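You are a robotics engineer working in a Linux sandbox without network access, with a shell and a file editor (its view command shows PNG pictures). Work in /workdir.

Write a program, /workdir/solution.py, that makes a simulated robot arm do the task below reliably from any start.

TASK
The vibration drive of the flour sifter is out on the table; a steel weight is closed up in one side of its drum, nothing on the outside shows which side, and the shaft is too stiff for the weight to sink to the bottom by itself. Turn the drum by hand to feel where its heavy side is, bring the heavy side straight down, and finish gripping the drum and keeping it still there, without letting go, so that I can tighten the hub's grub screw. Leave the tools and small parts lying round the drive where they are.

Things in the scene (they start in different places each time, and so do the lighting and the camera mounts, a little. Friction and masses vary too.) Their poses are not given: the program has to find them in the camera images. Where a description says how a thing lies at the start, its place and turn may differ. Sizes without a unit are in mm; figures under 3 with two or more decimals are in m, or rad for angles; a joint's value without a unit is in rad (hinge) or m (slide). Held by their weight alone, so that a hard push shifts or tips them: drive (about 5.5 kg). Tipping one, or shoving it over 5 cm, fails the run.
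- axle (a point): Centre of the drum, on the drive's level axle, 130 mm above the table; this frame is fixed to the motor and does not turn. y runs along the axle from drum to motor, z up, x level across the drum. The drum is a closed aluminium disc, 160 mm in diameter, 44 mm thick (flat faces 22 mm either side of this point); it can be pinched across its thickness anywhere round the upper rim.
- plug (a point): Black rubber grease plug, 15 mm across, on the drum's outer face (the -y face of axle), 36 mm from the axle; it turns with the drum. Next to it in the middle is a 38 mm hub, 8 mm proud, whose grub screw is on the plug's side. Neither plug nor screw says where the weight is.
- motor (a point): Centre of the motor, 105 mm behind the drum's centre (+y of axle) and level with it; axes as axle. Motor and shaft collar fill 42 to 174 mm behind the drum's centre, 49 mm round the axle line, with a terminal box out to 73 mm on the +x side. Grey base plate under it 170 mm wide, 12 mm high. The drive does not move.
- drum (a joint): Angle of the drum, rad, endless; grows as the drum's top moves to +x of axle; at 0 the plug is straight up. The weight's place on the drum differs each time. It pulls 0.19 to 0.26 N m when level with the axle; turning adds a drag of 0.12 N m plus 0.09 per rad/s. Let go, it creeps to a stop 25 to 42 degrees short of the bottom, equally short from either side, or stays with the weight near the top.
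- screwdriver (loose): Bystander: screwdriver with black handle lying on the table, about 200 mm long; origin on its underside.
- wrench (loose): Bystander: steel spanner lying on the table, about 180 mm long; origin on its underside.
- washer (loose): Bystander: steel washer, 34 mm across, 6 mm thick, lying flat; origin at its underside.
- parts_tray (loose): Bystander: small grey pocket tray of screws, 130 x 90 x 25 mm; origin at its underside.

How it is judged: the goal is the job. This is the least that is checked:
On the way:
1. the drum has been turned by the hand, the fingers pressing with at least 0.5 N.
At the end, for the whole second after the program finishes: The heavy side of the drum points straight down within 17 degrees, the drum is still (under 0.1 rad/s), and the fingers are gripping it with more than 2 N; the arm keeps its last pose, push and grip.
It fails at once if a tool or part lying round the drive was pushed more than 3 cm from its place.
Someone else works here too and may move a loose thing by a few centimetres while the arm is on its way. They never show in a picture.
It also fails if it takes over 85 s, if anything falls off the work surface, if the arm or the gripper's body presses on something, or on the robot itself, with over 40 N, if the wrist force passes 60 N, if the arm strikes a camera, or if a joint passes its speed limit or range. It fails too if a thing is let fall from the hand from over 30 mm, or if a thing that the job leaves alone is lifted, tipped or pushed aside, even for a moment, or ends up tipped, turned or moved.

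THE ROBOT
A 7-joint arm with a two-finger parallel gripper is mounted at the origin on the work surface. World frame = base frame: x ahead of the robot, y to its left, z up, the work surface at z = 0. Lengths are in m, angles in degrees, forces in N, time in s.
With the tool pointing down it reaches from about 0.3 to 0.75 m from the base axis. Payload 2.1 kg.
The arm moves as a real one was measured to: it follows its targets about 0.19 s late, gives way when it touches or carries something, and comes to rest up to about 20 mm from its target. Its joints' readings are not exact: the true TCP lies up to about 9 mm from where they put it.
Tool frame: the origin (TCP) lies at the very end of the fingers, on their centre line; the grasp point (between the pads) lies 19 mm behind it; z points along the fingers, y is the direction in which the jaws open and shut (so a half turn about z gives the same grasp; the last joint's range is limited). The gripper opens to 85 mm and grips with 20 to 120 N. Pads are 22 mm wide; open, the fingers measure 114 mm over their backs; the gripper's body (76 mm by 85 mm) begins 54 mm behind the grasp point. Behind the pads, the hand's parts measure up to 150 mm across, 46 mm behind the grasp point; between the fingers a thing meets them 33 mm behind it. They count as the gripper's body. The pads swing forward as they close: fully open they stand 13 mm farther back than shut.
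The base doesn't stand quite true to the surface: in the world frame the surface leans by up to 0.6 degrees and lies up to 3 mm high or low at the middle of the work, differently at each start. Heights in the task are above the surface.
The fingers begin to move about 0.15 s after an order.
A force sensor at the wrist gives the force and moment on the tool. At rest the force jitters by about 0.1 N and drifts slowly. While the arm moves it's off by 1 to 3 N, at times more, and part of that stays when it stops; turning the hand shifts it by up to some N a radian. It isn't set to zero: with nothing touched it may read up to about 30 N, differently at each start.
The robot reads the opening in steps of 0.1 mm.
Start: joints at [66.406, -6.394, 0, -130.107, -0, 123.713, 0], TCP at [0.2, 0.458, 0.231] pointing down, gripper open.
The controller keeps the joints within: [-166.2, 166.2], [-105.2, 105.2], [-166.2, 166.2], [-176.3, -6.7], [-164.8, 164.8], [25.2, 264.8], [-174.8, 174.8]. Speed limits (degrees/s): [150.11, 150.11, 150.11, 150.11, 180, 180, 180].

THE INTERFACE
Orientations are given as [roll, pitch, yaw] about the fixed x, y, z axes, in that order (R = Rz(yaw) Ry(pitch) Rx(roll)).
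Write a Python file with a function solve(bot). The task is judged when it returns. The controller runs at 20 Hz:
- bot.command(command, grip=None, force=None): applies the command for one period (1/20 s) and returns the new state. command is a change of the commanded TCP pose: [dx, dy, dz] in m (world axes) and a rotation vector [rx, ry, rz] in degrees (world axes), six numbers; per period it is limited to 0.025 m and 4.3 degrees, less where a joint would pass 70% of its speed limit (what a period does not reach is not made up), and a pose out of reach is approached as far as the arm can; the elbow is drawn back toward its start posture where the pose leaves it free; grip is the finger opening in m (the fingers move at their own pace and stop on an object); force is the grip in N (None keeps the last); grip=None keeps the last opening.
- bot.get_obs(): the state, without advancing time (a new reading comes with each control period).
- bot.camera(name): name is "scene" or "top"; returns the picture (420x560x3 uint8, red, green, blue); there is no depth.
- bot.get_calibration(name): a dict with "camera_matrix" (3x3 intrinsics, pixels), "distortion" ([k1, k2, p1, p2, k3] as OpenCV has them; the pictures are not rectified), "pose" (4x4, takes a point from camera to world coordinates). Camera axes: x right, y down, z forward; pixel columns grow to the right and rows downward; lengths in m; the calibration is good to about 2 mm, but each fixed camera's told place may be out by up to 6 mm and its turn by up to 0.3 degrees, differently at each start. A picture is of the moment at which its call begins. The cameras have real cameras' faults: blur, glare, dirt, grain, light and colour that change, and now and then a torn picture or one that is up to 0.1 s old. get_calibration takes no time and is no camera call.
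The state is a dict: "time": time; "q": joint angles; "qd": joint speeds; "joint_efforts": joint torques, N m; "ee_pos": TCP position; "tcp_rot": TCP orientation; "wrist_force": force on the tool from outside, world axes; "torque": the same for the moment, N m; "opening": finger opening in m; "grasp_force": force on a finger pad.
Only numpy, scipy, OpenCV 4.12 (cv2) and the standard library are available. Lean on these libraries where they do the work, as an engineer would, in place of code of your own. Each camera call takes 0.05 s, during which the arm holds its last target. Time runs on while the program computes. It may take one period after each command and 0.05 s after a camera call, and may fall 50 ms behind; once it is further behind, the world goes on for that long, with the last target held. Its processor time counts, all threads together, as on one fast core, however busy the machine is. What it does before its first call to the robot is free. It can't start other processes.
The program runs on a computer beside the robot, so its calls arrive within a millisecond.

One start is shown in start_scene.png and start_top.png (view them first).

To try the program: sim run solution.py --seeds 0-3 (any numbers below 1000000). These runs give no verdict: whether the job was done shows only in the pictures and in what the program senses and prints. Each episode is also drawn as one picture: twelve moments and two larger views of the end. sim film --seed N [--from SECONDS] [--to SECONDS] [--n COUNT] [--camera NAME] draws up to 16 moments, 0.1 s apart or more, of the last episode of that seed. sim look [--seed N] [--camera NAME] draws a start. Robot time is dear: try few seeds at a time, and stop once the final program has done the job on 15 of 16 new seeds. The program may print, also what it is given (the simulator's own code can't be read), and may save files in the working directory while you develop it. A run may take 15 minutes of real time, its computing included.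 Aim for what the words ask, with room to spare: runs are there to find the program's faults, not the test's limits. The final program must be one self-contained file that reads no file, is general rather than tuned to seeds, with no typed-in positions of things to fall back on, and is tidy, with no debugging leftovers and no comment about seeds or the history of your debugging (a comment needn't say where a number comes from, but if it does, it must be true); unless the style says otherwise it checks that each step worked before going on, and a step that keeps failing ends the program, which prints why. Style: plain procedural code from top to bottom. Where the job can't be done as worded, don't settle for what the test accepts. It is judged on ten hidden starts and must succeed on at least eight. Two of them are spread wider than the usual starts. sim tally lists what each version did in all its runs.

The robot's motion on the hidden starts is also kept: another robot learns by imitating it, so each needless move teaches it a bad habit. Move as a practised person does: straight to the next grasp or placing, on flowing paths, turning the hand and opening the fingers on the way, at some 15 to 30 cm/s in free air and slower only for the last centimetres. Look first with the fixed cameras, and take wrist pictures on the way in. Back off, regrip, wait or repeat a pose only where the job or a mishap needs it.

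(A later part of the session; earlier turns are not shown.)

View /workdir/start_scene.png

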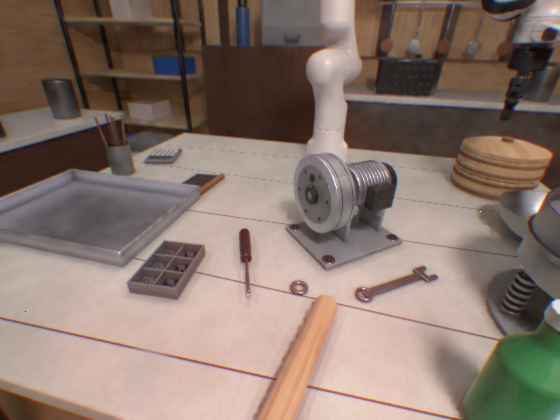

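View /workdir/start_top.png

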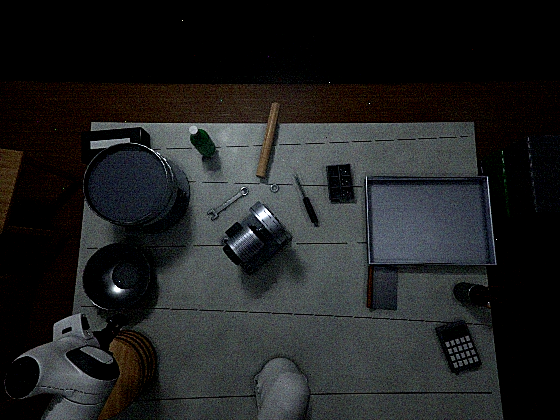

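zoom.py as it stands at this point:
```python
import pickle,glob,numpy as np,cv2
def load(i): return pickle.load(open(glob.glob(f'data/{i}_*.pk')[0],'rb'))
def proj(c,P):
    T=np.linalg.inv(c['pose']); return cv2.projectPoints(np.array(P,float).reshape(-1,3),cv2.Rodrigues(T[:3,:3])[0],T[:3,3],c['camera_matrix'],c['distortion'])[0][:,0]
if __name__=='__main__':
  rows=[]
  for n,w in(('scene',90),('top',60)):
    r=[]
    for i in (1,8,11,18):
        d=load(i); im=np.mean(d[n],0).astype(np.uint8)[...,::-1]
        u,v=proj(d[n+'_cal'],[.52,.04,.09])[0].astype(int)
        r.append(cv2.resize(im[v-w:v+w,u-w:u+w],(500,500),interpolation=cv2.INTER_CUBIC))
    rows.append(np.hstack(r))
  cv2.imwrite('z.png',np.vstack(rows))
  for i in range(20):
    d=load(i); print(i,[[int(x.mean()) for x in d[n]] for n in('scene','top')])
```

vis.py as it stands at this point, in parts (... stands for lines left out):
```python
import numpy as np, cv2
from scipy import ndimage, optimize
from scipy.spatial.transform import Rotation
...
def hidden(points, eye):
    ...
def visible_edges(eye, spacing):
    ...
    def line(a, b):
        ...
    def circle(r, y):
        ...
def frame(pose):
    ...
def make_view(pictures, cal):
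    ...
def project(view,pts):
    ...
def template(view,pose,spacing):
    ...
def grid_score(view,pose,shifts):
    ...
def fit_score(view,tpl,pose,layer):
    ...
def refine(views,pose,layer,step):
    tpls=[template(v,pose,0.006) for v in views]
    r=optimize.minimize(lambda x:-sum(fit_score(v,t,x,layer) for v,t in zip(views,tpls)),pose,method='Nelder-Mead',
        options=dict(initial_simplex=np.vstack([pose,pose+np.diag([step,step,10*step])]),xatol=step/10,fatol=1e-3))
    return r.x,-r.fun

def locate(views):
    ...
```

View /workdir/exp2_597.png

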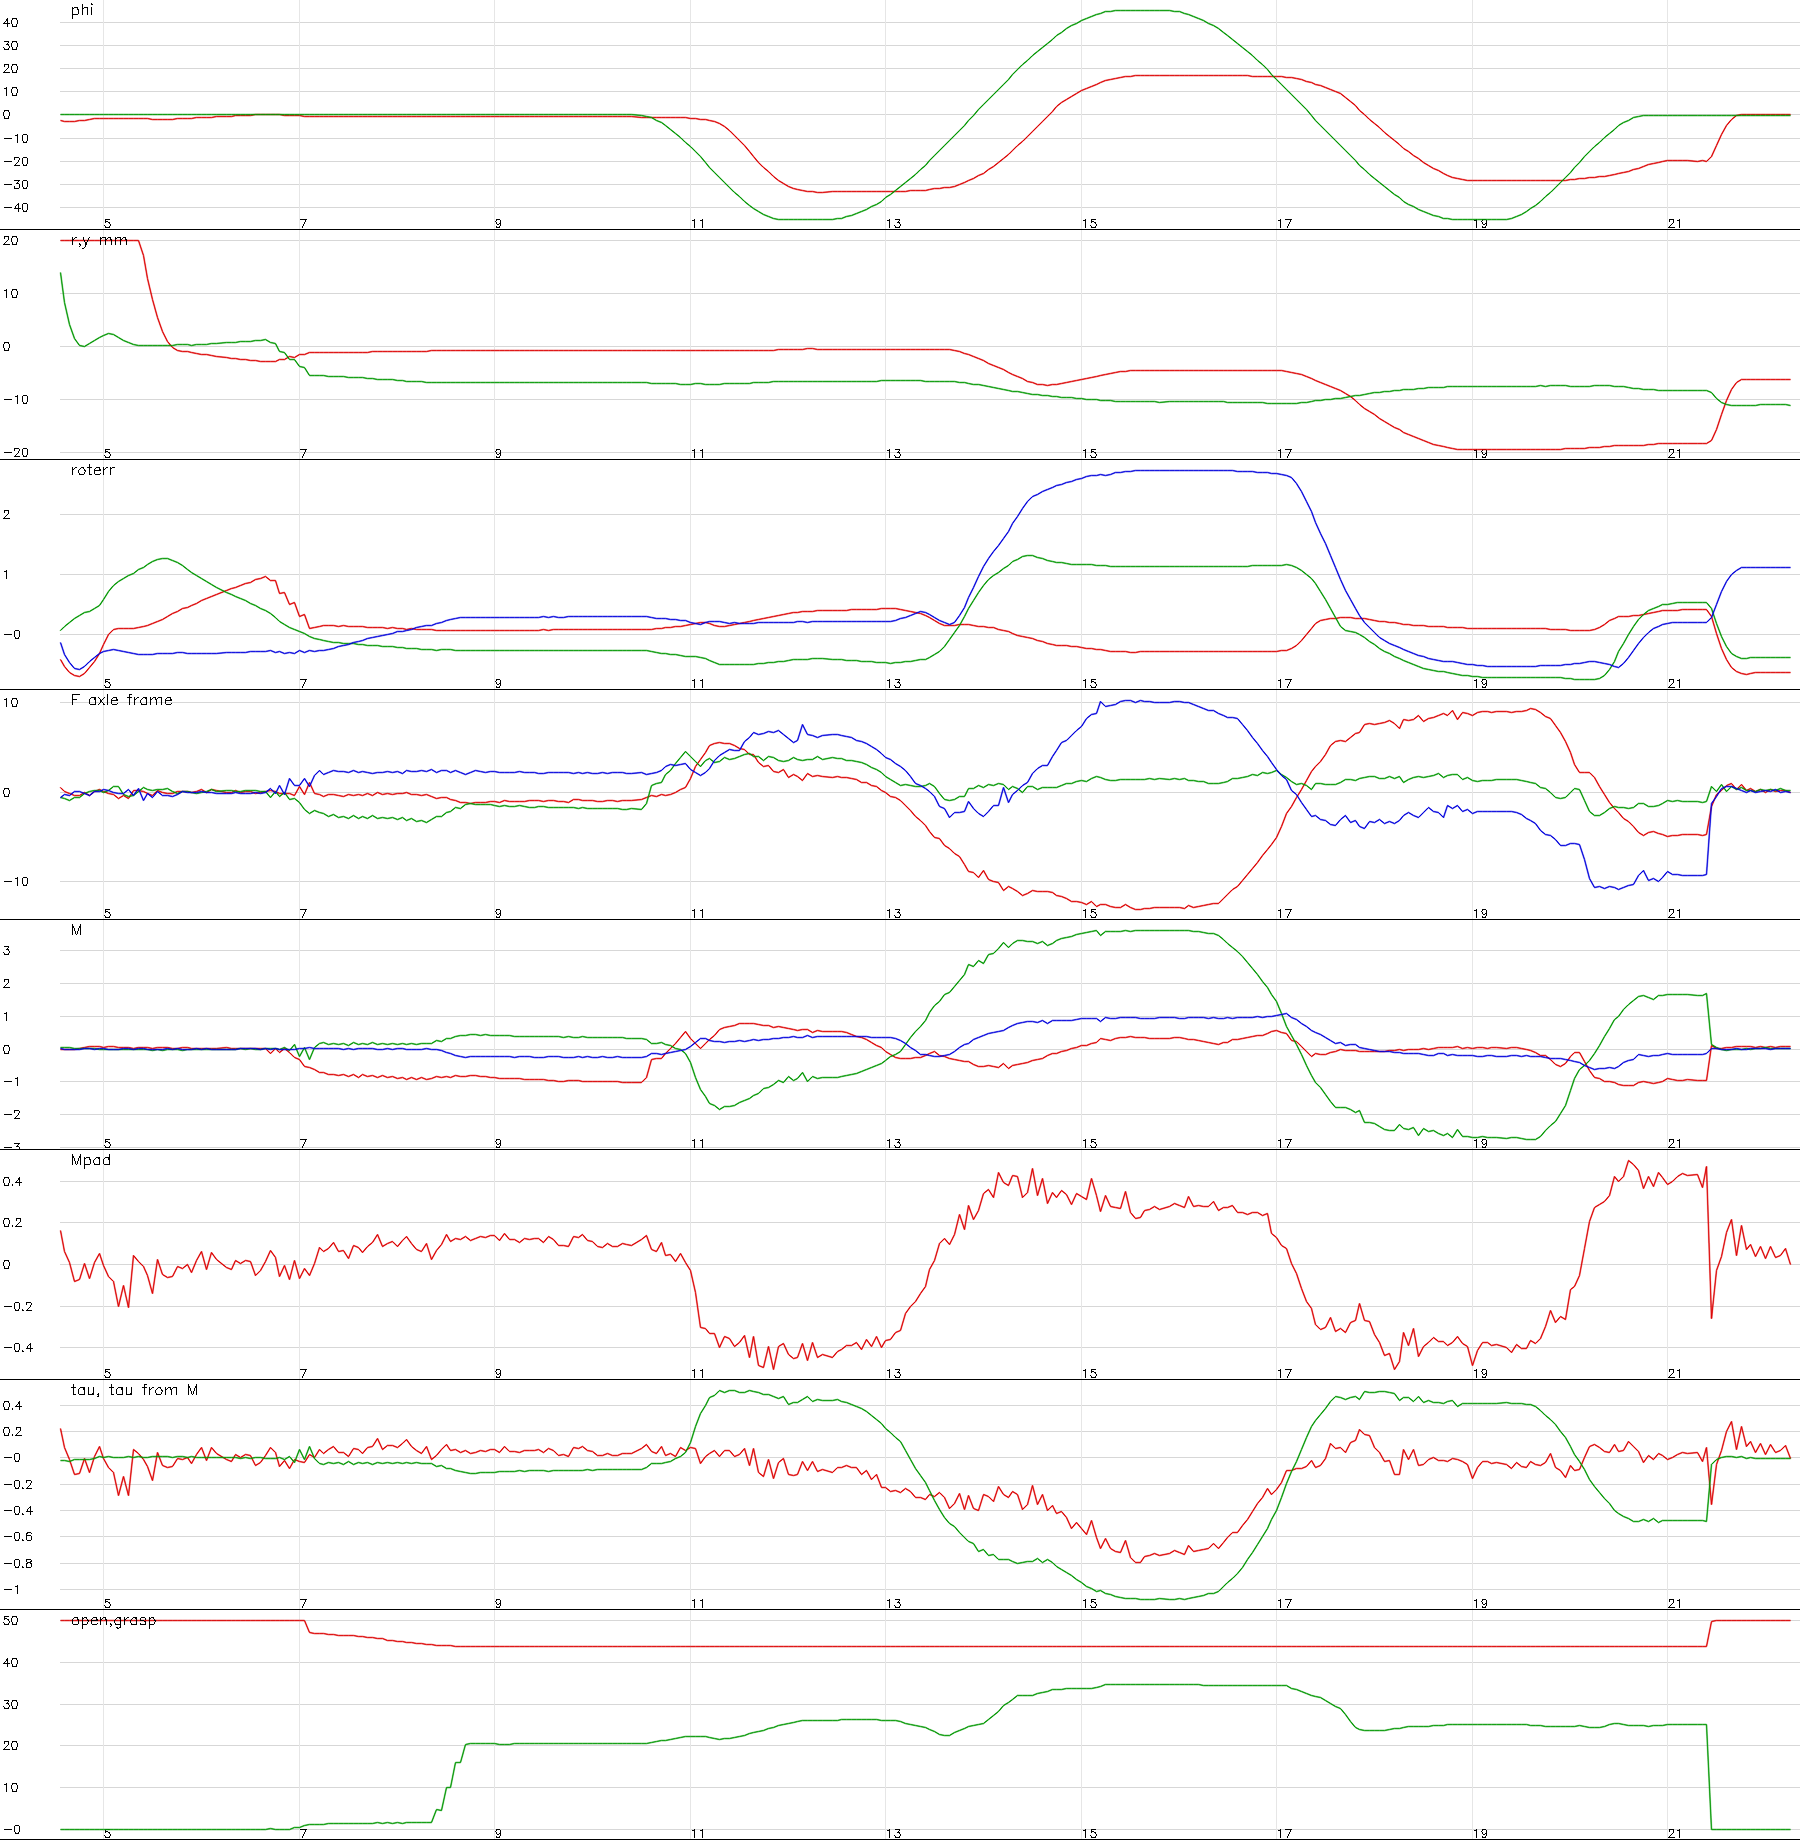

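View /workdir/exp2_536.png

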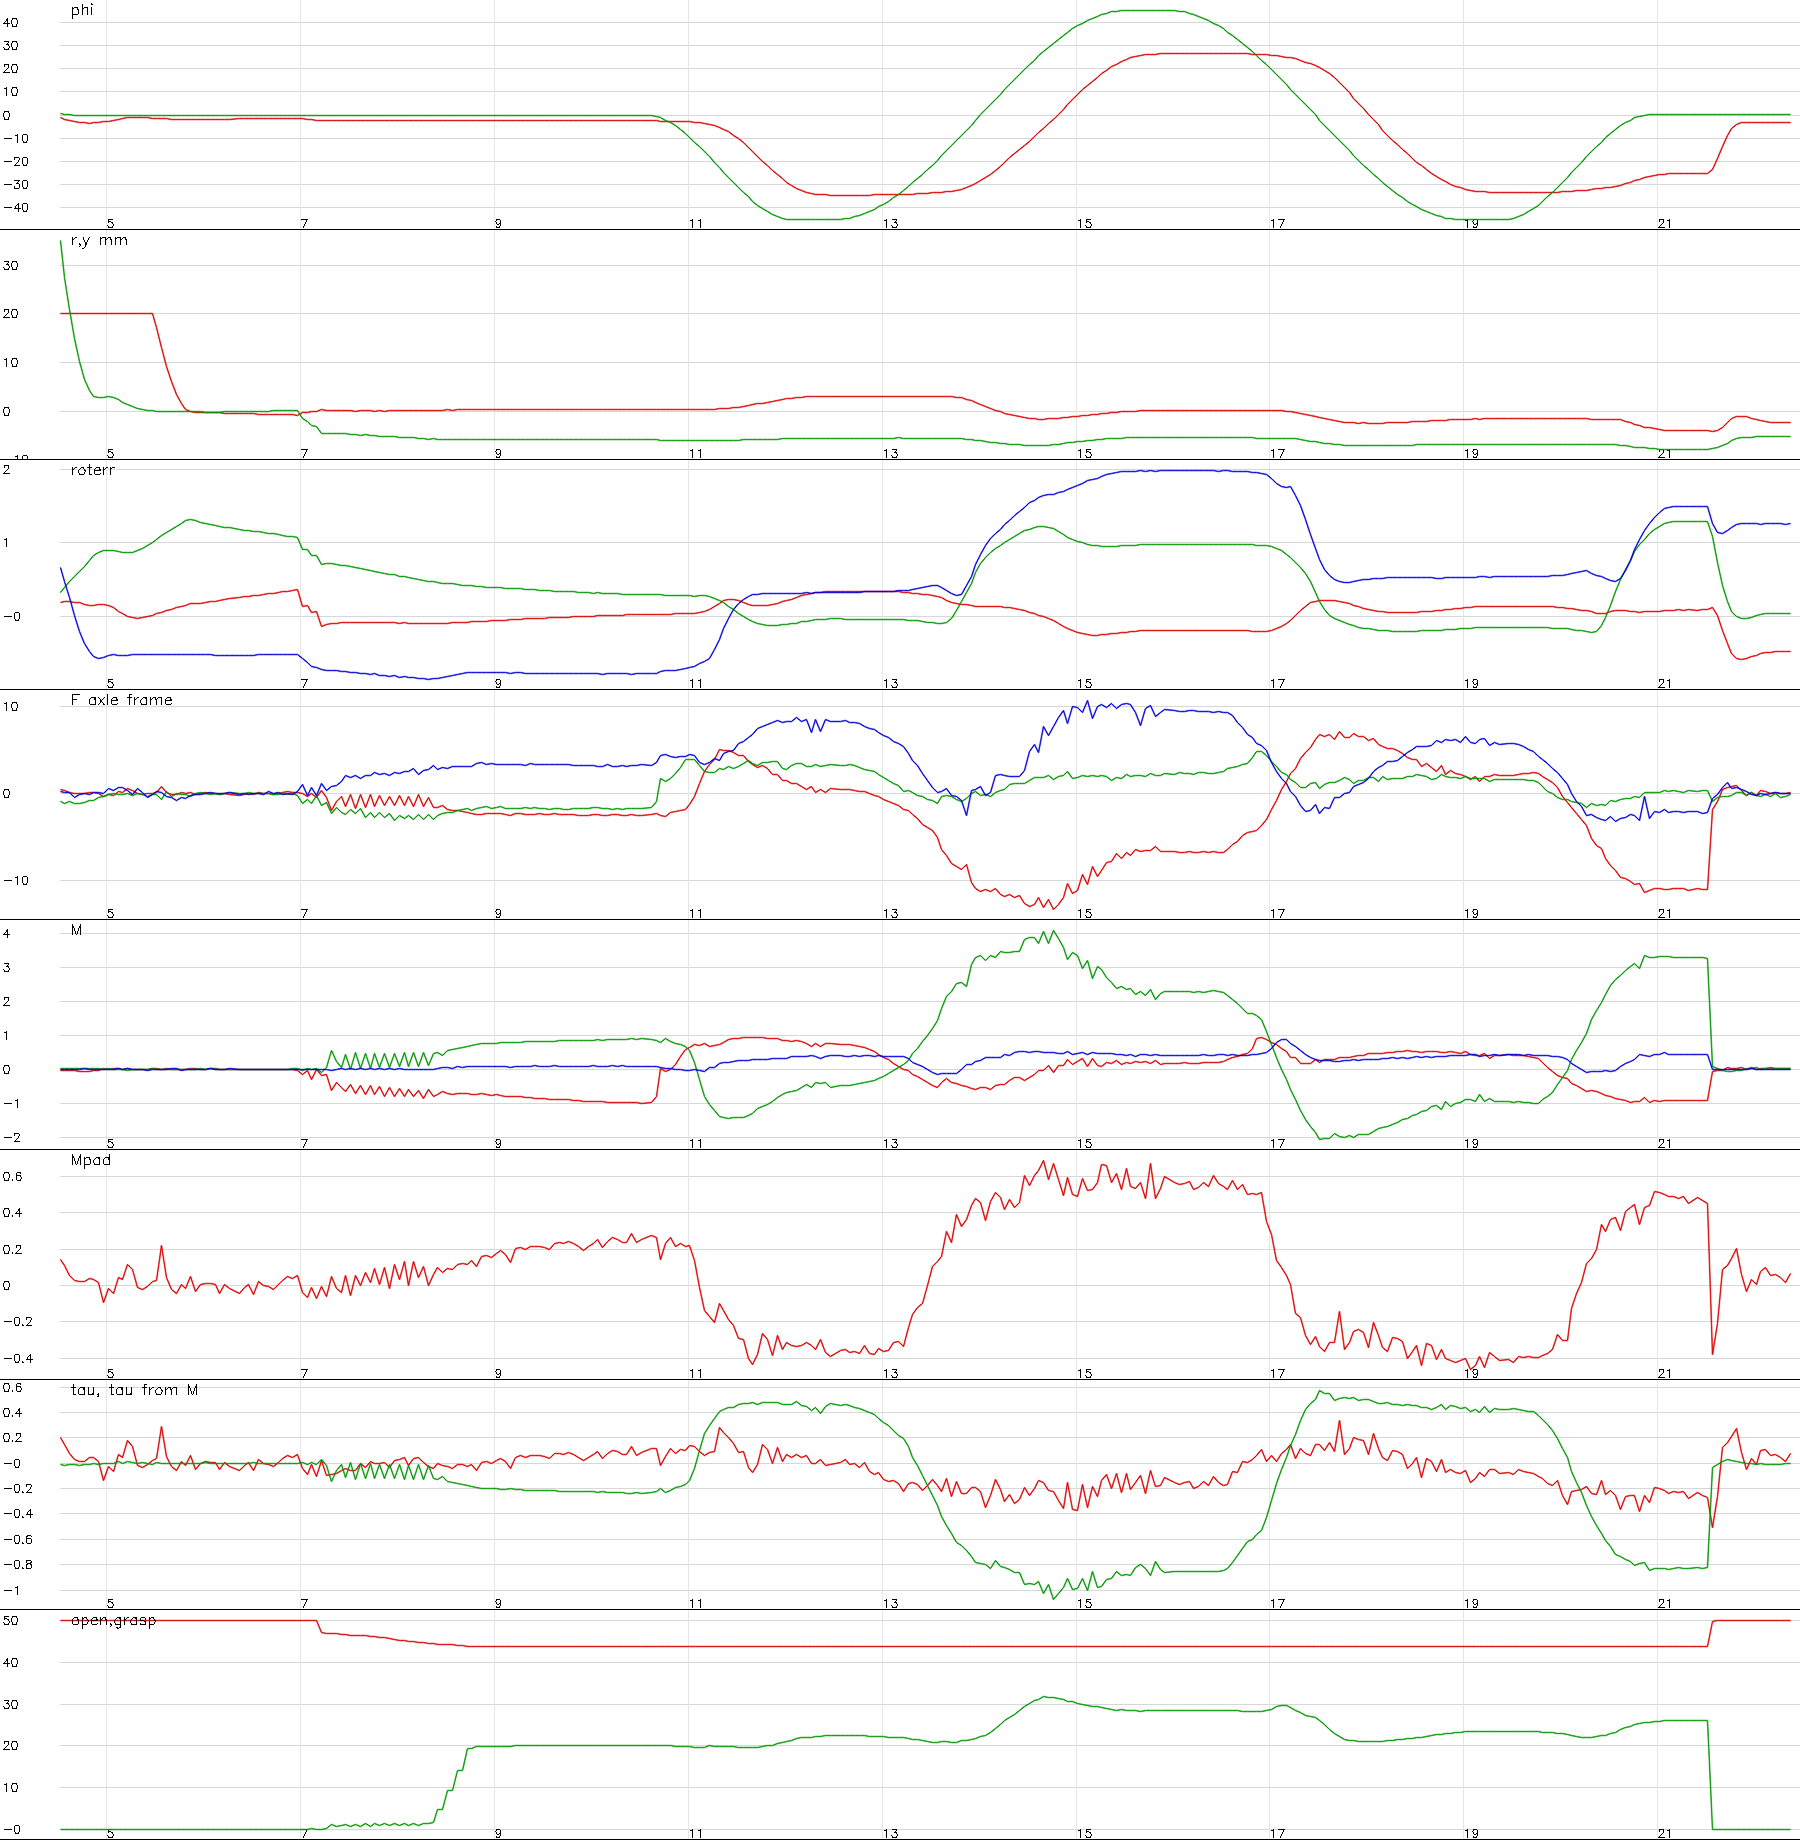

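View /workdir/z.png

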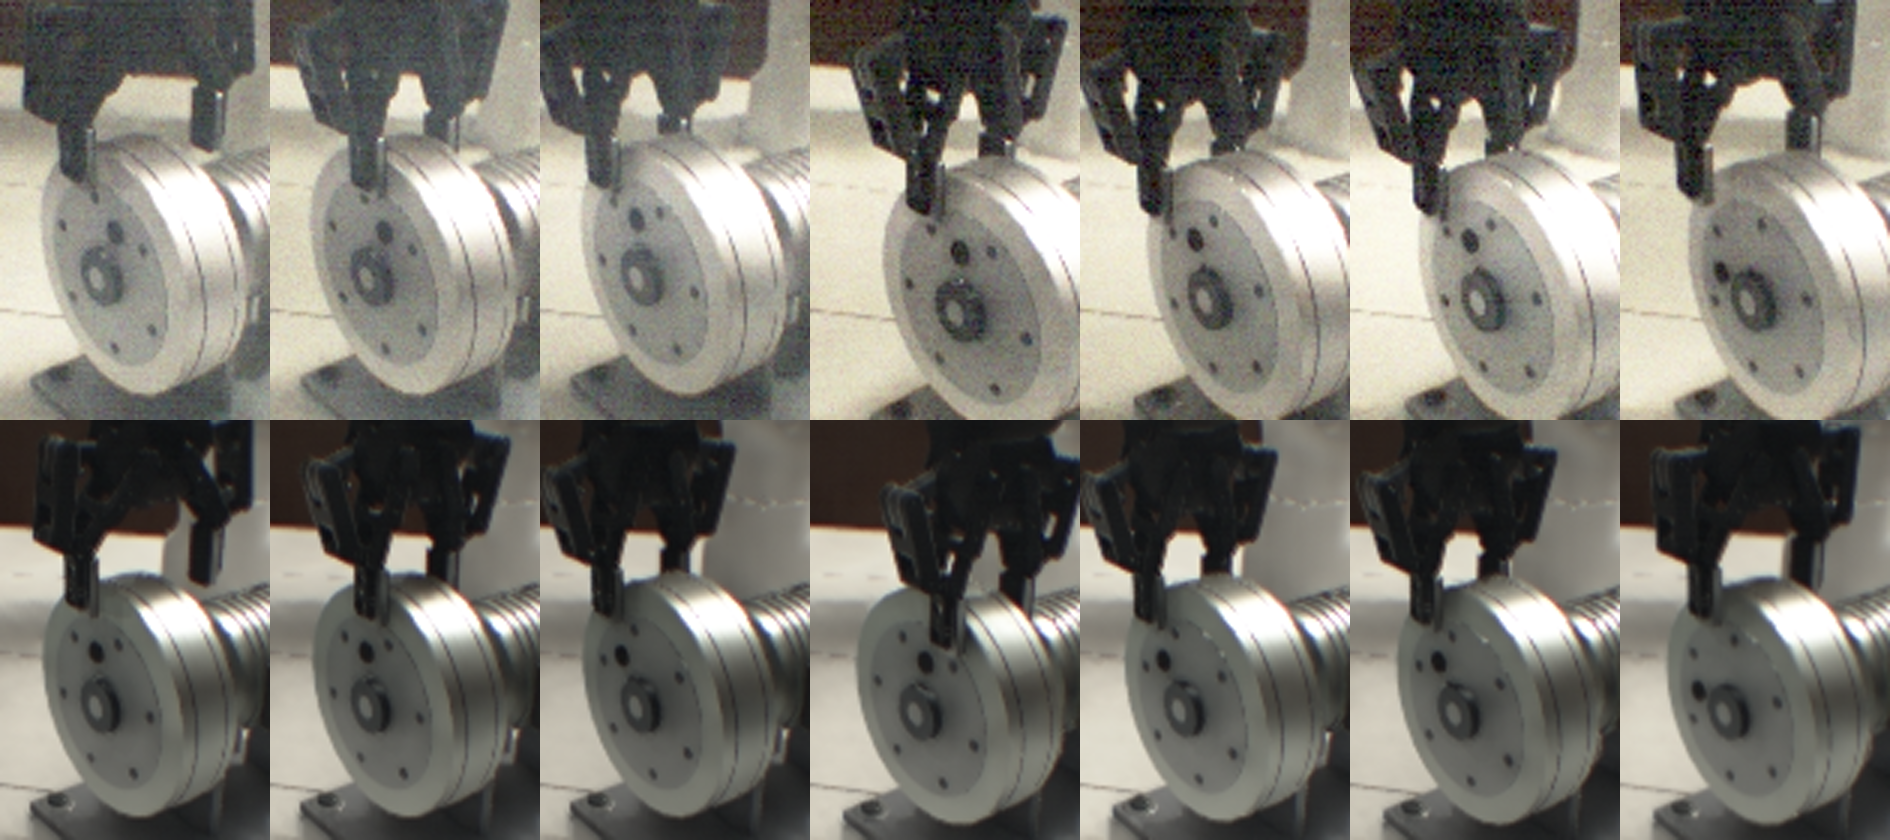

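```bash
cd /workdir; cat > kin.py <<'E'
import numpy as np,pickle
from scipy.spatial.transform import Rotation as Ro
from scipy.optimize import least_squares
DH=[(0,.333,0),(0,0,-90),(0,.316,90),(.0825,0,90),(-.0825,.384,-90),(0,0,90),(.088,0,90)]
def fk(q):
    T=np.eye(4)
    for (a,d,al),t in zip(DH,q):
        ca,sa,c,s=np.cos(np.radians(al)),np.sin(np.radians(al)),np.cos(t),np.sin(t)
        T=T@np.array([[c,-s,0,a],[s*ca,c*ca,-sa,-d*sa],[s*sa,c*sa,ca,d*ca],[0,0,0,1]])
    return T
d=pickle.load(open('exp_565.pk','rb'));L=d['log']
for l in L[::150]:
    T=fk(np.radians(l['q']));print(((l['ee_pos']-T[:3,3])@T[:3,:3]).round(4),Ro.from_matrix(T[:3,:3].T@Ro.from_euler('xyz',l['tcp_rot'],degrees=True).as_matrix()).as_rotvec(degrees=True).round(1))
D=((l['ee_pos']-T[:3,3])@T[:3,:3])[2]
air=[l for l in L if l['tag'] in('air','open')]
X=np.vstack([np.c_[np.eye(3),np.array([np.cross(Ro.from_euler('xyz',l['tcp_rot'],degrees=True).apply(e),[0,0,-1]) for e in np.eye(3)]).T] for l in air])
print(np.linalg.lstsq(X,np.hstack([l['torque'] for l in air]),rcond=None)[0])
for x in(.42,.48,.54,.6,.66):
  for yaw in(0,10,30,50,70):
    out=[]
    for sg in(1,-1):
        q=np.radians([0,0,-130,0,125,0.])
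        for ph in np.arange(0,61,2.5)*sg:
            R=Ro.from_euler('ZYX',[yaw,ph,180],degrees=True);W=np.array([x,0,.13])-R.apply([0,0,.056+D])
            def f(q):
                T=fk(np.insert(q,2,0));return np.r_[T[:3,3]-W,(Ro.from_matrix(T[:3,:3])*R.inv()).as_rotvec()]
            r=least_squares(f,q);sp=abs(np.degrees(r.x-q)).max()/2.5;q=r.x
            if ph and(r.cost>1e-8 or sp>3 or q[2]>np.radians(-45) or q[2]<np.radians(-168)):break
        out.append((float(ph-2.5*sg),np.degrees(q[[2,4]]).round().tolist()))
    print(x,yaw,out)
E
python3 kin.py
```

```text
[ 0.     -0.      0.2804] [0. 0. 0.]
[ 0.     -0.      0.2804] [0. 0. 0.]
[ 0.     -0.      0.2804] [0. 0. 0.]
[ 0.     -0.      0.2804] [0. 0. 0.]
[ 0.     -0.      0.2804] [0. 0. 0.]
[-0.71699723 -0.39706948 -0.05864274  0.26377869  0.9207292   1.47349253]
0.42 0 [(57.5, [-70.0, 58.0]), (-17.5, [-170.0, 158.0])]
0.42 10 [(57.5, [-72.0, 59.0]), (-17.5, [-169.0, 157.0])]
0.42 30 [(57.5, [-81.0, 65.0]), (-22.5, [-169.0, 154.0])]
0.42 50 [(57.5, [-95.0, 74.0]), (-57.5, [-163.0, 118.0])]
0.42 70 [(57.5, [-112.0, 85.0]), (-57.5, [-146.0, 107.0])]
0.48 0 [(52.5, [-47.0, 51.0]), (-27.5, [-169.0, 178.0])]
0.48 10 [(55.0, [-39.0, 47.0]), (-27.5, [-167.0, 174.0])]
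0.48 30 [(57.5, [-54.0, 54.0]), (-27.5, [-160.0, 159.0])]
0.48 50 [(57.5, [-78.0, 68.0]), (-57.5, [-154.0, 120.0])]
0.48 70 [(57.5, [-99.0, 82.0]), (-57.5, [-138.0, 108.0])]
0.54 0 [(40.0, [-45.0, 60.0]), (-42.5, [-169.0, 210.0])]
0.54 10 [(40.0, [-48.0, 61.0]), (-27.5, [-156.0, 174.0])]
0.54 30 [(45.0, [-48.0, 60.0]), (-27.5, [-150.0, 159.0])]
0.54 50 [(57.5, [-50.0, 59.0]), (-57.5, [-145.0, 122.0])]
0.54 70 [(57.5, [-83.0, 78.0]), (-57.5, [-128.0, 109.0])]
0.6 0 [(27.5, [-50.0, 72.0]), (-57.5, [-161.0, 240.0])]
0.6 10 [(27.5, [-52.0, 73.0]), (-27.5, [-146.0, 173.0])]
0.6 30 [(32.5, [-47.0, 69.0]), (-30.0, [-140.0, 159.0])]
0.6 50 [(45.0, [-36.0, 62.0]), (-57.5, [-135.0, 124.0])]
0.6 70 [(57.5, [-62.0, 72.0]), (-57.5, [-118.0, 109.0])]
0.66 0 [(15.0, [-58.0, 87.0]), (-57.5, [-151.0, 233.0])]
0.66 10 [(15.0, [-59.0, 87.0]), (-27.5, [-135.0, 170.0])]
0.66 30 [(20.0, [-49.0, 81.0]), (-32.5, [-130.0, 159.0])]
0.66 50 [(27.5, [-47.0, 78.0]), (-57.5, [-125.0, 125.0])]
0.66 70 [(47.5, [-43.0, 72.0]), (-57.5, [-106.0, 109.0])]
```

```bash
cd /workdir; cat > solution.py <<'E'
"""Bring the heavy side of the sifter drive's drum straight down and hold it there.

1. Find the drive by fitting its edges to the pictures of both fixed cameras.
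2. Pinch the rim and turn the drum, feeling whether the weight resists or helps.
3. Let go. The drum creeps to a known distance short of the bottom, which fixes the angle
   more finely than the wrist sensor can.
4. Pinch again, turn the rest of the way, check the feel once more and keep holding.

What is known of the weight is kept as a weighted set of guesses, each of which turns with
the hand while the drum is gripped and creeps like the drum while it is free.
"""
import cv2
import numpy as np
from scipy import ndimage, optimize
from scipy.spatial.transform import Rotation

PERIOD = 0.05

# The drive in its axle frame. Cylinders: (radius, y from, y to). Boxes: opposite corners.
AXLE_HEIGHT = 0.130
DRUM_THICKNESS = 0.044
CYLINDERS = [(0.080, -0.022, 0.022),    # drum
             (0.032, 0.045, 0.060),     # collar
             (0.046, 0.060, 0.149),     # motor
             (0.038, 0.149, 0.174)]     # end cap
BOXES = [((-0.085, -0.035, -0.130), (0.085, 0.179, -0.118)),    # base plate
         ((0.040, 0.079, -0.025), (0.073, 0.131, 0.018))]       # terminal box
EDGE_DIRECTIONS = 12
MIN_EDGE_SCORE = 0.29

# The drum's mechanics, N m.
PULLS = np.linspace(0.19, 0.26, 6)
DRY_DRAGS = np.array([0.11, 0.12, 0.13])
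VISCOUS_DRAG = 0.09

# The arm and the hand.
SHOULDER = np.array([0.0, 0.0, 0.333])
WRIST_REACH = 0.75                          # shoulder to wrist sensor, elbow still bent
SENSOR_TO_TCP = 0.2804
HAND_WEIGHT_MOMENT = np.array([0.25, 0.0, 1.47])    # weight times its offset, tool axes
OPEN = 0.085
GRIP_FORCE = 50.0
GRIP_RADIUS = 0.054                         # axle to TCP
STROKE = np.radians(70)
TURN_SPEED = np.radians(28)
TRAVEL_SPEED = 0.19
BUMP_FORCE = 9.0
JAM_FORCE = 25.0
TOLERANCE = np.radians(12)
MAX_GRIPS = 6


# ---------------------------------------------------------------- finding the drive

def make_view(bot, name):
    """Maps of edge strength, one per edge direction, and the camera's projection."""
    calibration = bot.get_calibration(name)
    matrix, pose = calibration["camera_matrix"], calibration["pose"]
    pictures = [cv2.cvtColor(bot.camera(name), cv2.COLOR_RGB2GRAY) for _ in range(3)]
    grey = np.median(pictures, axis=0).astype(np.float32)
    grey = cv2.GaussianBlur(cv2.undistort(grey, matrix, calibration["distortion"]), (0, 0), 0.7)
    size, angle = cv2.cartToPolar(cv2.Scharr(grey, -1, 1, 0) / 32, cv2.Scharr(grey, -1, 0, 1) / 32)
    size /= size + 0.7 * cv2.GaussianBlur(size, (0, 0), 6) + 1.5 * np.median(size) + 0.5
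    fine = np.array([size * cv2.pow(np.cos(angle - k * np.pi / EDGE_DIRECTIONS), 8)
                     for k in range(EDGE_DIRECTIONS)])
    coarse = np.array([cv2.GaussianBlur(m, (0, 0), 2) - cv2.blur(m, (27, 27)) for m in fine])
    return {"eye": pose[:3, 3], "projection": matrix @ np.linalg.inv(pose)[:3],
            "fine": fine, "coarse": coarse}


def axle_frame(place):
    """Centre and axes of the axle frame for a place (x, y, yaw)."""
    return np.array([place[0], place[1], AXLE_HEIGHT]), Rotation.from_rotvec([0, 0, place[2]])


def project(view, points):
    image = points @ view["projection"][:, :3].T + view["projection"][:, 3]
    return image[..., :2] / image[..., 2:]


def drive_edges(eye, spacing):
    """Points and tangents along the drive's edges and its outline from `eye` (axle frame)."""
    points, tangents, lines = [], [], []
    for radius, y0, y1 in CYLINDERS:
        a = np.arange(0, 2 * np.pi, spacing / radius)
        for y in (y0, y1):
            points.append(np.c_[radius * np.sin(a), np.full(len(a), y), radius * np.cos(a)])
            tangents.append(np.c_[np.cos(a), np.zeros(len(a)), -np.sin(a)])
        graze = np.arccos(radius / np.hypot(eye[0], eye[2]))
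        for a in np.arctan2(eye[0], eye[2]) + np.array([-graze, graze]):
            lines.append((np.array([radius * np.sin(a), y0, radius * np.cos(a)]), 1, y1 - y0))
    for low, high in BOXES:
        for corner in np.ndindex(2, 2, 2):
            lines += [(np.where(corner, high, low), axis, high[axis] - low[axis])
                      for axis in range(3) if not corner[axis]]
    for start, axis, length in lines:
        count = max(1, round(length / spacing))
        tangents.append(np.tile(np.eye(3)[axis], (count, 1)))
        points.append(start + tangents[-1] * (np.arange(count)[:, None] + 0.5) * length / count)
    return np.vstack(points), np.vstack(tangents)


def hidden(points, eye):
    """Which of the points the drive itself hides from `eye` (axle frame)."""
    rays = (eye - points) / np.linalg.norm(eye - points, axis=1, keepdims=True)
    steps = np.arange(0.004, 0.25, 0.005)
    x, y, z = points.T[:, :, None] + rays.T[:, :, None] * steps
    inside = np.zeros(x.shape, bool)
    for radius, y0, y1 in CYLINDERS:
        inside |= (x * x + z * z < (radius - 0.0003) ** 2) & (y > y0) & (y < y1)
    for (x0, y0, z0), (x1, y1, z1) in BOXES:
        inside |= (x > x0) & (x < x1) & (y > y0) & (y < y1) & (z > z0) & (z < z1)
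    return inside.any(axis=1)


def edge_template(view, place, spacing):
    """The edge points in sight, their directions in the picture and their shares of the score."""
    centre, axes = axle_frame(place)
    eye = axes.inv().apply(view["eye"] - centre)
    points, tangents = drive_edges(eye, spacing)
    seen = ~hidden(points, eye)
    points, tangents = points[seen], tangents[seen]
    run = (project(view, centre + axes.apply(points + 0.001 * tangents))
           - project(view, centre + axes.apply(points)))
    direction = np.round(np.arctan2(run[:, 0], -run[:, 1]) / np.pi * EDGE_DIRECTIONS)
    length = np.linalg.norm(run, axis=1)
    return points, direction.astype(int) % EDGE_DIRECTIONS, length / length.sum()


def score_shifts(view, place, shifts):
    """Coarse edge score of the drive at `place` moved by each of the level `shifts`."""
    points, direction, share = edge_template(view, place, 0.018)
    centre, axes = axle_frame(place)
    projection = view["projection"]
    base = (projection[:, :3] @ (centre + axes.apply(points)).T + projection[:, 3:]).astype(np.float32)
    moves = (projection[:, :2] @ shifts.T).astype(np.float32)
    u, v, depth = base[:, None, :] + moves[:, :, None]
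    _, rows, columns = view["coarse"].shape
    column = np.clip(u / depth + 0.5, 0, columns - 1).astype(np.int32)
    row = np.clip(v / depth + 0.5, 0, rows - 1).astype(np.int32)
    return view["coarse"].take((direction.astype(np.int32) * rows + row) * columns + column) @ share


def refine(views, place, layer, step):
    """The best fitting place near `place`, and its mean edge score."""
    templates = [edge_template(view, place, 0.006) for view in views]

    def cost(trial):
        centre, axes = axle_frame(trial)
        total = 0.0
        for view, (points, direction, share) in zip(views, templates):
            u, v = project(view, centre + points @ axes.as_matrix().T).T
            total += ndimage.map_coordinates(view[layer], [direction, v, u], order=1) @ share
        return -total / len(views)

    simplex = np.vstack([place, place + np.diag([step, step, 10 * step])])
    best = optimize.minimize(cost, place, method="Nelder-Mead",
                             options={"initial_simplex": simplex, "xatol": step / 5, "fatol": 1e-3})
    return best.x, -best.fun


def fit_drive(views):
    """Search the arm's working area for the drive. Returns its place and its edge score."""
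    shifts = np.mgrid[-0.2:0.201:0.01, -0.27:0.271:0.01].reshape(2, -1).T
    candidates = []
    for yaw in np.radians(np.arange(-180, 180, 10)):
        place = np.array([0.53, 0.0, yaw])
        scores = sum(score_shifts(view, place, shifts) for view in views)
        candidates.append((place + np.r_[shifts[scores.argmax()], 0], scores.max()))
    candidates.sort(key=lambda candidate: -candidate[1])
    fits = [refine(views, place, "coarse", 0.006) for place, _ in candidates[:4]]
    place = max(fits, key=lambda fit: fit[1])[0]
    # Each camera is mounted a little off, so each gets its own last fit.
    places, scores = zip(*[refine([view], place, "fine", 0.003) for view in views])
    agree = np.linalg.norm(places[0][:2] - places[1][:2]) < 0.03
    return np.mean(places, axis=0), np.mean(scores) if agree else 0.0


def find_drive(bot):
    for _ in range(3):
        place, score = fit_drive([make_view(bot, name) for name in ("scene", "top")])
        if score > MIN_EDGE_SCORE:
            return place
    raise RuntimeError("the drive was not found in the pictures")


# ---------------------------------------------------------------- guesses at the weight

def wrap(angle):
    return (angle + np.pi) % (2 * np.pi) - np.pi


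def first_guesses():
    """Every angle of the weight from the bottom at which the drum can be at rest, or nearly so."""
    angle, pull, drag = (grid.ravel() for grid in
                         np.meshgrid(np.radians(np.arange(-180, 180, 1.5)), PULLS, DRY_DRAGS))
    belief = np.where(pull * np.abs(np.sin(angle)) < drag + 0.005, 1.0, 0.02)
    return {"angle": angle, "pull": pull, "drag": drag, "belief": belief / belief.sum()}


def creep(guesses, seconds):
    """The guessed angles after the drum has been free for that long."""
    angle = guesses["angle"]
    count = max(1, round(seconds / 0.1))
    for _ in range(count):
        pull = guesses["pull"] * np.sin(angle)
        excess = pull - np.clip(pull, -guesses["drag"], guesses["drag"])
        angle = angle - excess / VISCOUS_DRAG * seconds / count
    return angle


def best_guess(guesses, angle):
    """The mean of the angles, and whether nearly all belief lies within tolerance of it."""
    mean = np.angle(guesses["belief"] @ np.exp(1j * angle))
    return mean, guesses["belief"] @ (np.abs(wrap(angle - mean)) < TOLERANCE) > 0.95


def weigh_guesses(guesses, samples, zero, zero_slope):
    """Favour the guesses that explain the torque felt during a turn.

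    `zero` is (tilt, wrench) with the hand free; the sensor's zero moves by `zero_slope`
    per radian of tilt.
    """
    samples = [sample for sample in samples if abs(sample["speed"]) > 0.12]
    if len(samples) < 5:
        return
    misses = []
    for sample in samples:
        wrench = sample["wrench"] - zero[1] - zero_slope * (sample["tilt"] - zero[0])
        felt = (wrench[3:] + np.cross(sample["lever"], wrench[:3])) @ sample["axle"]
        expected = -(guesses["pull"] * np.sin(sample["angle"])
                     + guesses["drag"] * np.sign(sample["speed"]) + VISCOUS_DRAG * sample["speed"])
        misses.append(felt - expected)
    misses = np.array(misses)
    # The error is jitter, a slow wander and an offset, and now and then larger than usual.
    times = np.array([sample["time"] for sample in samples])
    covariance = (0.09 ** 2 * np.eye(len(times)) + 0.03 ** 2
                  + 0.05 ** 2 * np.exp(-np.abs(times[:, None] - times) / 0.8))
    distance = np.sum(misses * (np.linalg.inv(covariance) @ misses), axis=0)
    likelihood = ((distance + 10) / (distance.min() + 10)) ** (-(len(times) + 10) / 2)
    guesses["belief"] *= likelihood / (guesses["belief"] @ likelihood)


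# ---------------------------------------------------------------- moving the hand

def hand_rotation(state):
    return Rotation.from_euler("xyz", state["tcp_rot"], degrees=True)


def hand_tilt(job):
    """The hand's measured angle about the axle; 0 is above the drum, pointing down."""
    x, _, z = job["axes"].inv().apply(hand_rotation(job["state"]).apply([0, 0, -1]))
    return np.arctan2(x, z)


def hand_wrench(job):
    """Force and moment at the wrist sensor, less the moment of the hand's own weight."""
    state = job["state"]
    own = np.cross(hand_rotation(state).apply(HAND_WEIGHT_MOMENT), [0, 0, -1])
    return np.r_[state["wrist_force"], state["torque"] - own]


def rim_pose(job, tilt):
    """The TCP pose that pinches the rim at that angle about the axle."""
    rotation = job["axes"] * Rotation.from_euler("YX", [tilt, np.pi])
    return job["centre"] - rotation.apply([0, 0, GRIP_RADIUS]), rotation


def tilt_range(job):
    """The ends of a stroke: short of a straight wrist on one side and full reach on the other."""
    across = job["axes"].apply([1, 0, 0])
    skew = abs(wrap(np.arctan2(across[1], across[0]) - np.arctan2(job["centre"][1], job["centre"][0])))
    for high in np.radians(np.arange(42, 0, -1)):
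        position, rotation = rim_pose(job, high)
        if np.linalg.norm(position - rotation.apply([0, 0, SENSOR_TO_TCP]) - SHOULDER) < WRIST_REACH:
            return max(high - STROKE, -np.radians(26) - 0.3 * skew), high
    raise RuntimeError("the drum is out of reach")


def gripping(job):
    return job["state"]["grasp_force"] > 10 and abs(job["state"]["opening"] - DRUM_THICKNESS) < 0.006


def step(bot, job, position, rotation, grip=None):
    """Command a pose for one period and carry the guesses along."""
    change = np.r_[position - job["position"], (rotation * job["rotation"].inv()).as_rotvec(degrees=True)]
    time, tilt, held = job["state"]["time"], hand_tilt(job), gripping(job)
    job.update(position=position, rotation=rotation, state=bot.command(change, grip, GRIP_FORCE))
    guesses, elapsed, turned = job["guesses"], job["state"]["time"] - time, hand_tilt(job) - tilt
    job["speed"] = turned / elapsed
    guesses["angle"] = guesses["angle"] + turned if held else creep(guesses, elapsed)


def hold(bot, job, seconds, grip=None):
    """Keep the pose. Returns the mean wrench meanwhile."""
    wrenches = []
    for _ in range(round(seconds / PERIOD)):
        step(bot, job, job["position"], job["rotation"], grip)
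        wrenches.append(hand_wrench(job))
    return np.mean(wrenches, axis=0)


def ease(seconds):
    """Progress from 0 to 1, one value per period, with a smooth start and stop."""
    s = np.linspace(0, 1, round(seconds / PERIOD) + 1)[1:]
    return s * s * (3 - 2 * s)


def reach_rim(bot, job, tilt):
    """Swing over the drive and come down astride the rim. False if a finger bumped into it."""
    start, first = job["position"], job["rotation"]
    goal, last = rim_pose(job, tilt)
    above = goal + [0, 0, 0.12]
    s = np.linspace(0, 1, 200)[:, None]
    curve = ((1 - s) ** 4 * start + 4 * s * (1 - s) ** 3 * np.r_[start[:2], above[2]]
             + (6 * s ** 2 * (1 - s) ** 2 + 4 * s ** 3 * (1 - s)) * above + s ** 4 * goal)
    along = np.r_[0, np.cumsum(np.linalg.norm(np.diff(curve, axis=0), axis=1))]
    swing = (last * first.inv()).as_rotvec()
    progress = np.r_[ease(max(1.0, along[-1] / TRAVEL_SPEED)), np.ones(5)]
    free = hand_wrench(job)
    for done in progress:
        position = np.array([np.interp(done * along[-1], along, axis) for axis in curve.T])
        turned = 1 - (1 - done) ** 1.5
        step(bot, job, position, Rotation.from_rotvec(turned * swing) * first, OPEN)
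        wrench = hand_wrench(job)
        if job["state"]["ee_pos"][2] > goal[2] + 0.05:
            free += 0.3 * (wrench - free)
        elif wrench[2] - free[2] > BUMP_FORCE:
            dodge(bot, job, wrench - free)
            return False
    return True


def dodge(bot, job, wrench):
    """Lift off the rim and move the axle's place toward the finger that landed on it."""
    axle = job["axes"].apply([0, 1, 0])
    at_tcp = wrench[3:] - np.cross(hand_rotation(job["state"]).apply([0, 0, SENSOR_TO_TCP]), wrench[:3])
    job["centre"] = job["centre"] + 0.015 * axle * np.sign(at_tcp @ np.cross(axle, wrench[:3]))
    start = job["position"]
    for done in ease(0.6):
        step(bot, job, start + [0, 0, 0.06 * done], job["rotation"])


def slide_round(bot, job, tilt):
    """Carry the open hand round the rim to that tilt."""
    start = job["tilt"]
    for done in ease(0.4 + abs(tilt - start) / (1.5 * TURN_SPEED)):
        step(bot, job, *rim_pose(job, start + done * (tilt - start)))
    job["tilt"] = tilt
    hold(bot, job, 0.3)


def follow_rim(bot, job, tilt, free, grip=None):
    """One period on the rim, letting the axle's place give way so that the drive is not shoved."""
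    wrench = hand_wrench(job) - free
    if np.linalg.norm(wrench[:3]) > JAM_FORCE:
        raise RuntimeError("the drum resists with too much force")
    fingers = hand_rotation(job["state"]).apply([0, 0, 1])
    axle = job["axes"].apply([0, 1, 0])
    twist = wrench[3:] - np.cross(SENSOR_TO_TCP * fingers, wrench[:3])
    twist -= axle * (twist @ axle)
    job["centre"] = job["centre"] + 0.003 * PERIOD * wrench[:3]
    job["axes"] = Rotation.from_rotvec(0.03 * PERIOD * twist) * job["axes"]
    job["tilt"] = tilt
    step(bot, job, *rim_pose(job, tilt), grip)


def pinch(bot, job, free):
    for _ in range(30):
        follow_rim(bot, job, job["tilt"], free, 0.0)
        if gripping(job) and job["state"]["grasp_force"] > 0.7 * GRIP_FORCE:
            return True
    return False


def turn(bot, job, angle, free):
    """Turn the gripped drum by that angle. Returns what was felt on the way."""
    start, samples = job["tilt"], []
    for done in np.r_[ease(0.3 + abs(angle) / TURN_SPEED), np.ones(6)]:
        follow_rim(bot, job, start + done * angle, free)
        if not gripping(job):
            raise RuntimeError("the drum slipped from the fingers")
        samples.append({"time": job["state"]["time"], "tilt": hand_tilt(job), "speed": job["speed"],
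                        "wrench": hand_wrench(job), "angle": job["guesses"]["angle"],
                        "axle": job["axes"].apply([0, 1, 0]),
                        "lever": hand_rotation(job["state"]).apply([0, 0, -SENSOR_TO_TCP - GRIP_RADIUS])})
    return samples


def let_go(bot, job):
    hold(bot, job, 0.6, OPEN)
    if job["state"]["opening"] < DRUM_THICKNESS + 0.02:
        raise RuntimeError("the fingers did not open")


def wait_for_creep(bot, job, rest):
    """Wait until the drum should have all but reached its resting angle."""
    guesses = job["guesses"]
    while guesses["belief"] @ (np.abs(guesses["angle"] - rest) > np.radians(4)) > 0.03:
        hold(bot, job, PERIOD)


# ---------------------------------------------------------------- the job

def set_weight_down(bot):
    place = find_drive(bot)
    # A half turn gives the same pinch: take the frame whose x points away from the robot.
    place[2] = wrap(2 * place[2]) / 2
    centre, axes = axle_frame(place)
    state = bot.get_obs()
    job = {"state": state, "position": state["ee_pos"], "rotation": hand_rotation(state),
           "centre": centre, "axes": axes, "guesses": first_guesses()}
    guesses = job["guesses"]
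    low, high = tilt_range(job)

    if not any(reach_rim(bot, job, low) for _ in range(3)):
        raise RuntimeError("the fingers keep landing on the rim")
    job["tilt"] = low

    known, zero_slope = False, None
    for _ in range(MAX_GRIPS):
        free = hold(bot, job, 0.3)
        zero = hand_tilt(job), free
        if not pinch(bot, job, free):
            raise RuntimeError("the fingers did not close on the drum")

        if known:
            for _ in range(2):
                goal = job["tilt"] - best_guess(guesses, guesses["angle"])[0]
                samples = turn(bot, job, np.clip(goal, low - 0.1, high) - job["tilt"], free)
                weigh_guesses(guesses, samples, zero, zero_slope)
                angle, known = best_guess(guesses, guesses["angle"])
                if not known:
                    break
                if abs(angle) < np.radians(4):
                    hold(bot, job, 0.3)
                    print(f"Holding the drum, heavy side down (estimate {np.degrees(angle):+.0f} degrees).")
                    return
            let_go(bot, job)
        else:
            samples = turn(bot, job, high - low, free)
            let_go(bot, job)
            zero_slope = (hold(bot, job, 0.4) - free) / (hand_tilt(job) - zero[0])
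            weigh_guesses(guesses, samples, zero, zero_slope)

        # Take the next grip where the coming turn fits into the hand's range.
        rest = creep(guesses, 6.0)
        angle, known = best_guess(guesses, rest)
        known = known and abs(angle) < high - low
        if not known:
            slide_round(bot, job, low)
        elif not low < job["tilt"] - angle < high:
            slide_round(bot, job, np.clip(angle / 2, low + max(angle, 0), high + min(angle, 0)))
        wait_for_creep(bot, job, rest)
    raise RuntimeError("the heavy side could not be felt clearly")


def solve(bot):
    try:
        set_weight_down(bot)
    except RuntimeError as reason:
        print(f"Stopped: {reason}.")
E
cat > harness.py <<'E'

# ======== development harness
import pickle
LOG=[];EV=[];PICS=[];J={}
_step,_weigh,_pinch,_find,_solve=step,weigh_guesses,pinch,find_drive,solve
def step(bot,job,position,rotation,grip=None):
    _step(bot,job,position,rotation,grip);J['job']=job
    LOG.append(dict(job['state'],cp=position,cr=rotation.as_rotvec(),tilt=hand_tilt(job),centre=job['centre'],axes=job['axes'].as_rotvec(),wrench=hand_wrench(job)))
def weigh_guesses(g,samples,zero,slope):
    _weigh(g,samples,zero,slope)
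    a0=samples[0]['angle'];m=np.angle(g['belief']@np.exp(1j*a0));sd=np.sqrt(g['belief']@wrap(a0-m)**2)
    print('t=%.1f stroke %.0f..%.0f start w=%.0f sd %.1f'%(samples[0]['time'],np.degrees(samples[0]['tilt']),np.degrees(samples[-1]['tilt']),np.degrees(m),np.degrees(sd)),'slope',slope.round(2))
    EV.append(dict(samples=[{k:v for k,v in s.items() if k!='angle'} for s in samples],zero=zero,slope=slope,w=m))
def pic(bot,tag): PICS.append((tag,bot.get_obs()['time'],bot.camera('scene')))
def pinch(bot,job,free):
    pic(bot,'pre');return _pinch(bot,job,free)
def find_drive(bot):
    J['place']=_find(bot);pic(bot,'start');print('place',J['place'].round(3));return J['place'].copy()
def solve(bot):
    _solve(bot);job=J['job'];J['end']=bot.get_obs()['time'];print('done at',J['end'])
    hold(bot,job,.5);pic(bot,'end')
    if TRUTH:
        # carry on in the direction of the last turn, let go, and see where the drum stops on that side
        s=EV[-1]['samples'];d=np.sign(s[-1]['tilt']-s[0]['tilt']);low,high=tilt_range(job)
        let_go(bot,job);slide_round(bot,job,low if d>0 else high);free=hold(bot,job,.2);_pinch(bot,job,free)
        turn(bot,job,d*(high-low),free);pic(bot,'far');let_go(bot,job);hold(bot,job,2.);pic(bot,'other')
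    pickle.dump(dict(log=LOG,ev=EV,pics=PICS,p=J['place'],end=J['end'],cal=bot.get_calibration('scene')),open('runs/%d_%d.pk'%(J['place'][0]*1000,np.degrees(J['place'][2])),'wb'))
TRUTH=True
E
cat > tv2.py <<'E'
from solution import *; from zoom import load; import time,pickle
poses=pickle.load(open('poses.pk','rb'))
import types
for i in range(20):
    d=load(i);it={n:iter(d[n]) for n in('scene','top')}
    b=types.SimpleNamespace(camera=lambda n:next(it[n]),get_calibration=lambda n:d[n+'_cal'])
    t=time.process_time();p,s=fit_drive([make_view(b,n) for n in('scene','top')])
    c,a=axle_frame(p)
    print(i,((p-poses[i])*[1e3,1e3,57.3]).round(1),round(s,2),round(time.process_time()-t,2),np.degrees(tilt_range(dict(centre=c,axes=a))).round())
E
OMP_NUM_THREADS=1 python3 tv2.py; mkdir -p runs; cat solution.py harness.py > dev.py; sim run dev.py --seeds 0-1
```

```text
0 [-0.8  1.   0.2] 0.45 0.35 [-30.  40.]
1 [ 4.9 -3.3  0.2] 0.46 0.22 [-28.  42.]
2 [ 5.1  1.3 -0.2] 0.45 0.24 [-31.  39.]
3 [-1.7 -0.2 -0.4] 0.43 0.22 [-34.  35.]
4 [-1.3  0.2 -0.2] 0.47 0.23 [-28.  42.]
5 [-0.1 -0.1 -0.1] 0.48 0.22 [-28.  42.]
6 [-1.3 -0.   0. ] 0.44 0.22 [-28.  42.]
7 [-1.  -0.8 -0.4] 0.48 0.22 [-28.  42.]
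8 [ 3.8 -0.2 -0.8] 0.45 0.22 [-29.  26.]
9 [ 0.   0.5 -0. ] 0.37 0.23 [-27.  42.]
10 [-2.6  0.1 -0.8] 0.44 0.22 [-28.  42.]
11 [0.3 0.4 1.3] 0.46 0.22 [-33.  35.]
12 [0.5 2.  0. ] 0.35 0.23 [-31.  39.]
13 [ 4.9 -0.   1.6] 0.42 0.22 [-28.  42.]
14 [0.7 0.4 0.5] 0.47 0.22 [-31.  39.]
15 [ 2.4  0.1 -0. ] 0.45 0.22 [-28.  42.]
16 [ 6.1  0.2 -0.8] 0.47 0.23 [-28.  42.]
17 [3.2 1.2 0.8] 0.5 0.22 [-28.  42.]
18 [ 0.9 -0.2  0.6] 0.42 0.22 [-27.  42.]
19 [0.3 1.6 0.1] 0.48 0.22 [-33.  37.]
seed 0: ran (30.93 s, 0.38 s of it while the program computed)
  peaks (forces smoothed over 0.04 s; joint_speed as a share of its limit): {'wrist_N': 12.04, 'joint_speed': 0.37}
  printed:
    place [ 0.598 -0.032  0.88 ]
    t=5.6 stroke -30..39 start w=157 sd 7.5 slope [-0.03 -0.16 -0.38  0.12 -0.12 -0.04]
    t=13.7 stroke -30..39 start w=-32 sd 3.8 slope [-0.21 -0.3  -0.76  0.12 -0.14 -0.05]
    t=18.6 stroke 40..10 start w=31 sd 2.2 slope [-0.21 -0.3  -0.76  0.12 -0.14 -0.05]
    Holding the drum, heavy side down (estimate +2 degrees).
    done at 20.5333
seed 1: ran (30.92 s, 0.42 s of it while the program computed)
  peaks (forces smoothed over 0.04 s; joint_speed as a share of its limit): {'wrist_N': 12.09, 'joint_speed': 0.36}
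  printed:
    place [ 0.537 -0.002  0.852]
    t=5.4 stroke -28..41 start w=152 sd 5.7 slope [-0.05  0.2   0.21 -0.21  0.06  0.03]
    t=13.6 stroke -27..41 start w=-32 sd 3.4 slope [ 0.21  0.23 -0.09 -0.21  0.09  0.03]
    t=18.6 stroke 42..12 start w=32 sd 2.1 slope [ 0.21  0.23 -0.09 -0.21  0.09  0.03]
    Holding the drum, heavy side down (estimate +2 degrees).
    done at 20.525
seed 0 drawn, picture: /workdir/pics/film_25_0.png
seed 1 drawn, picture: /workdir/pics/film_25_1.png
2 run
```

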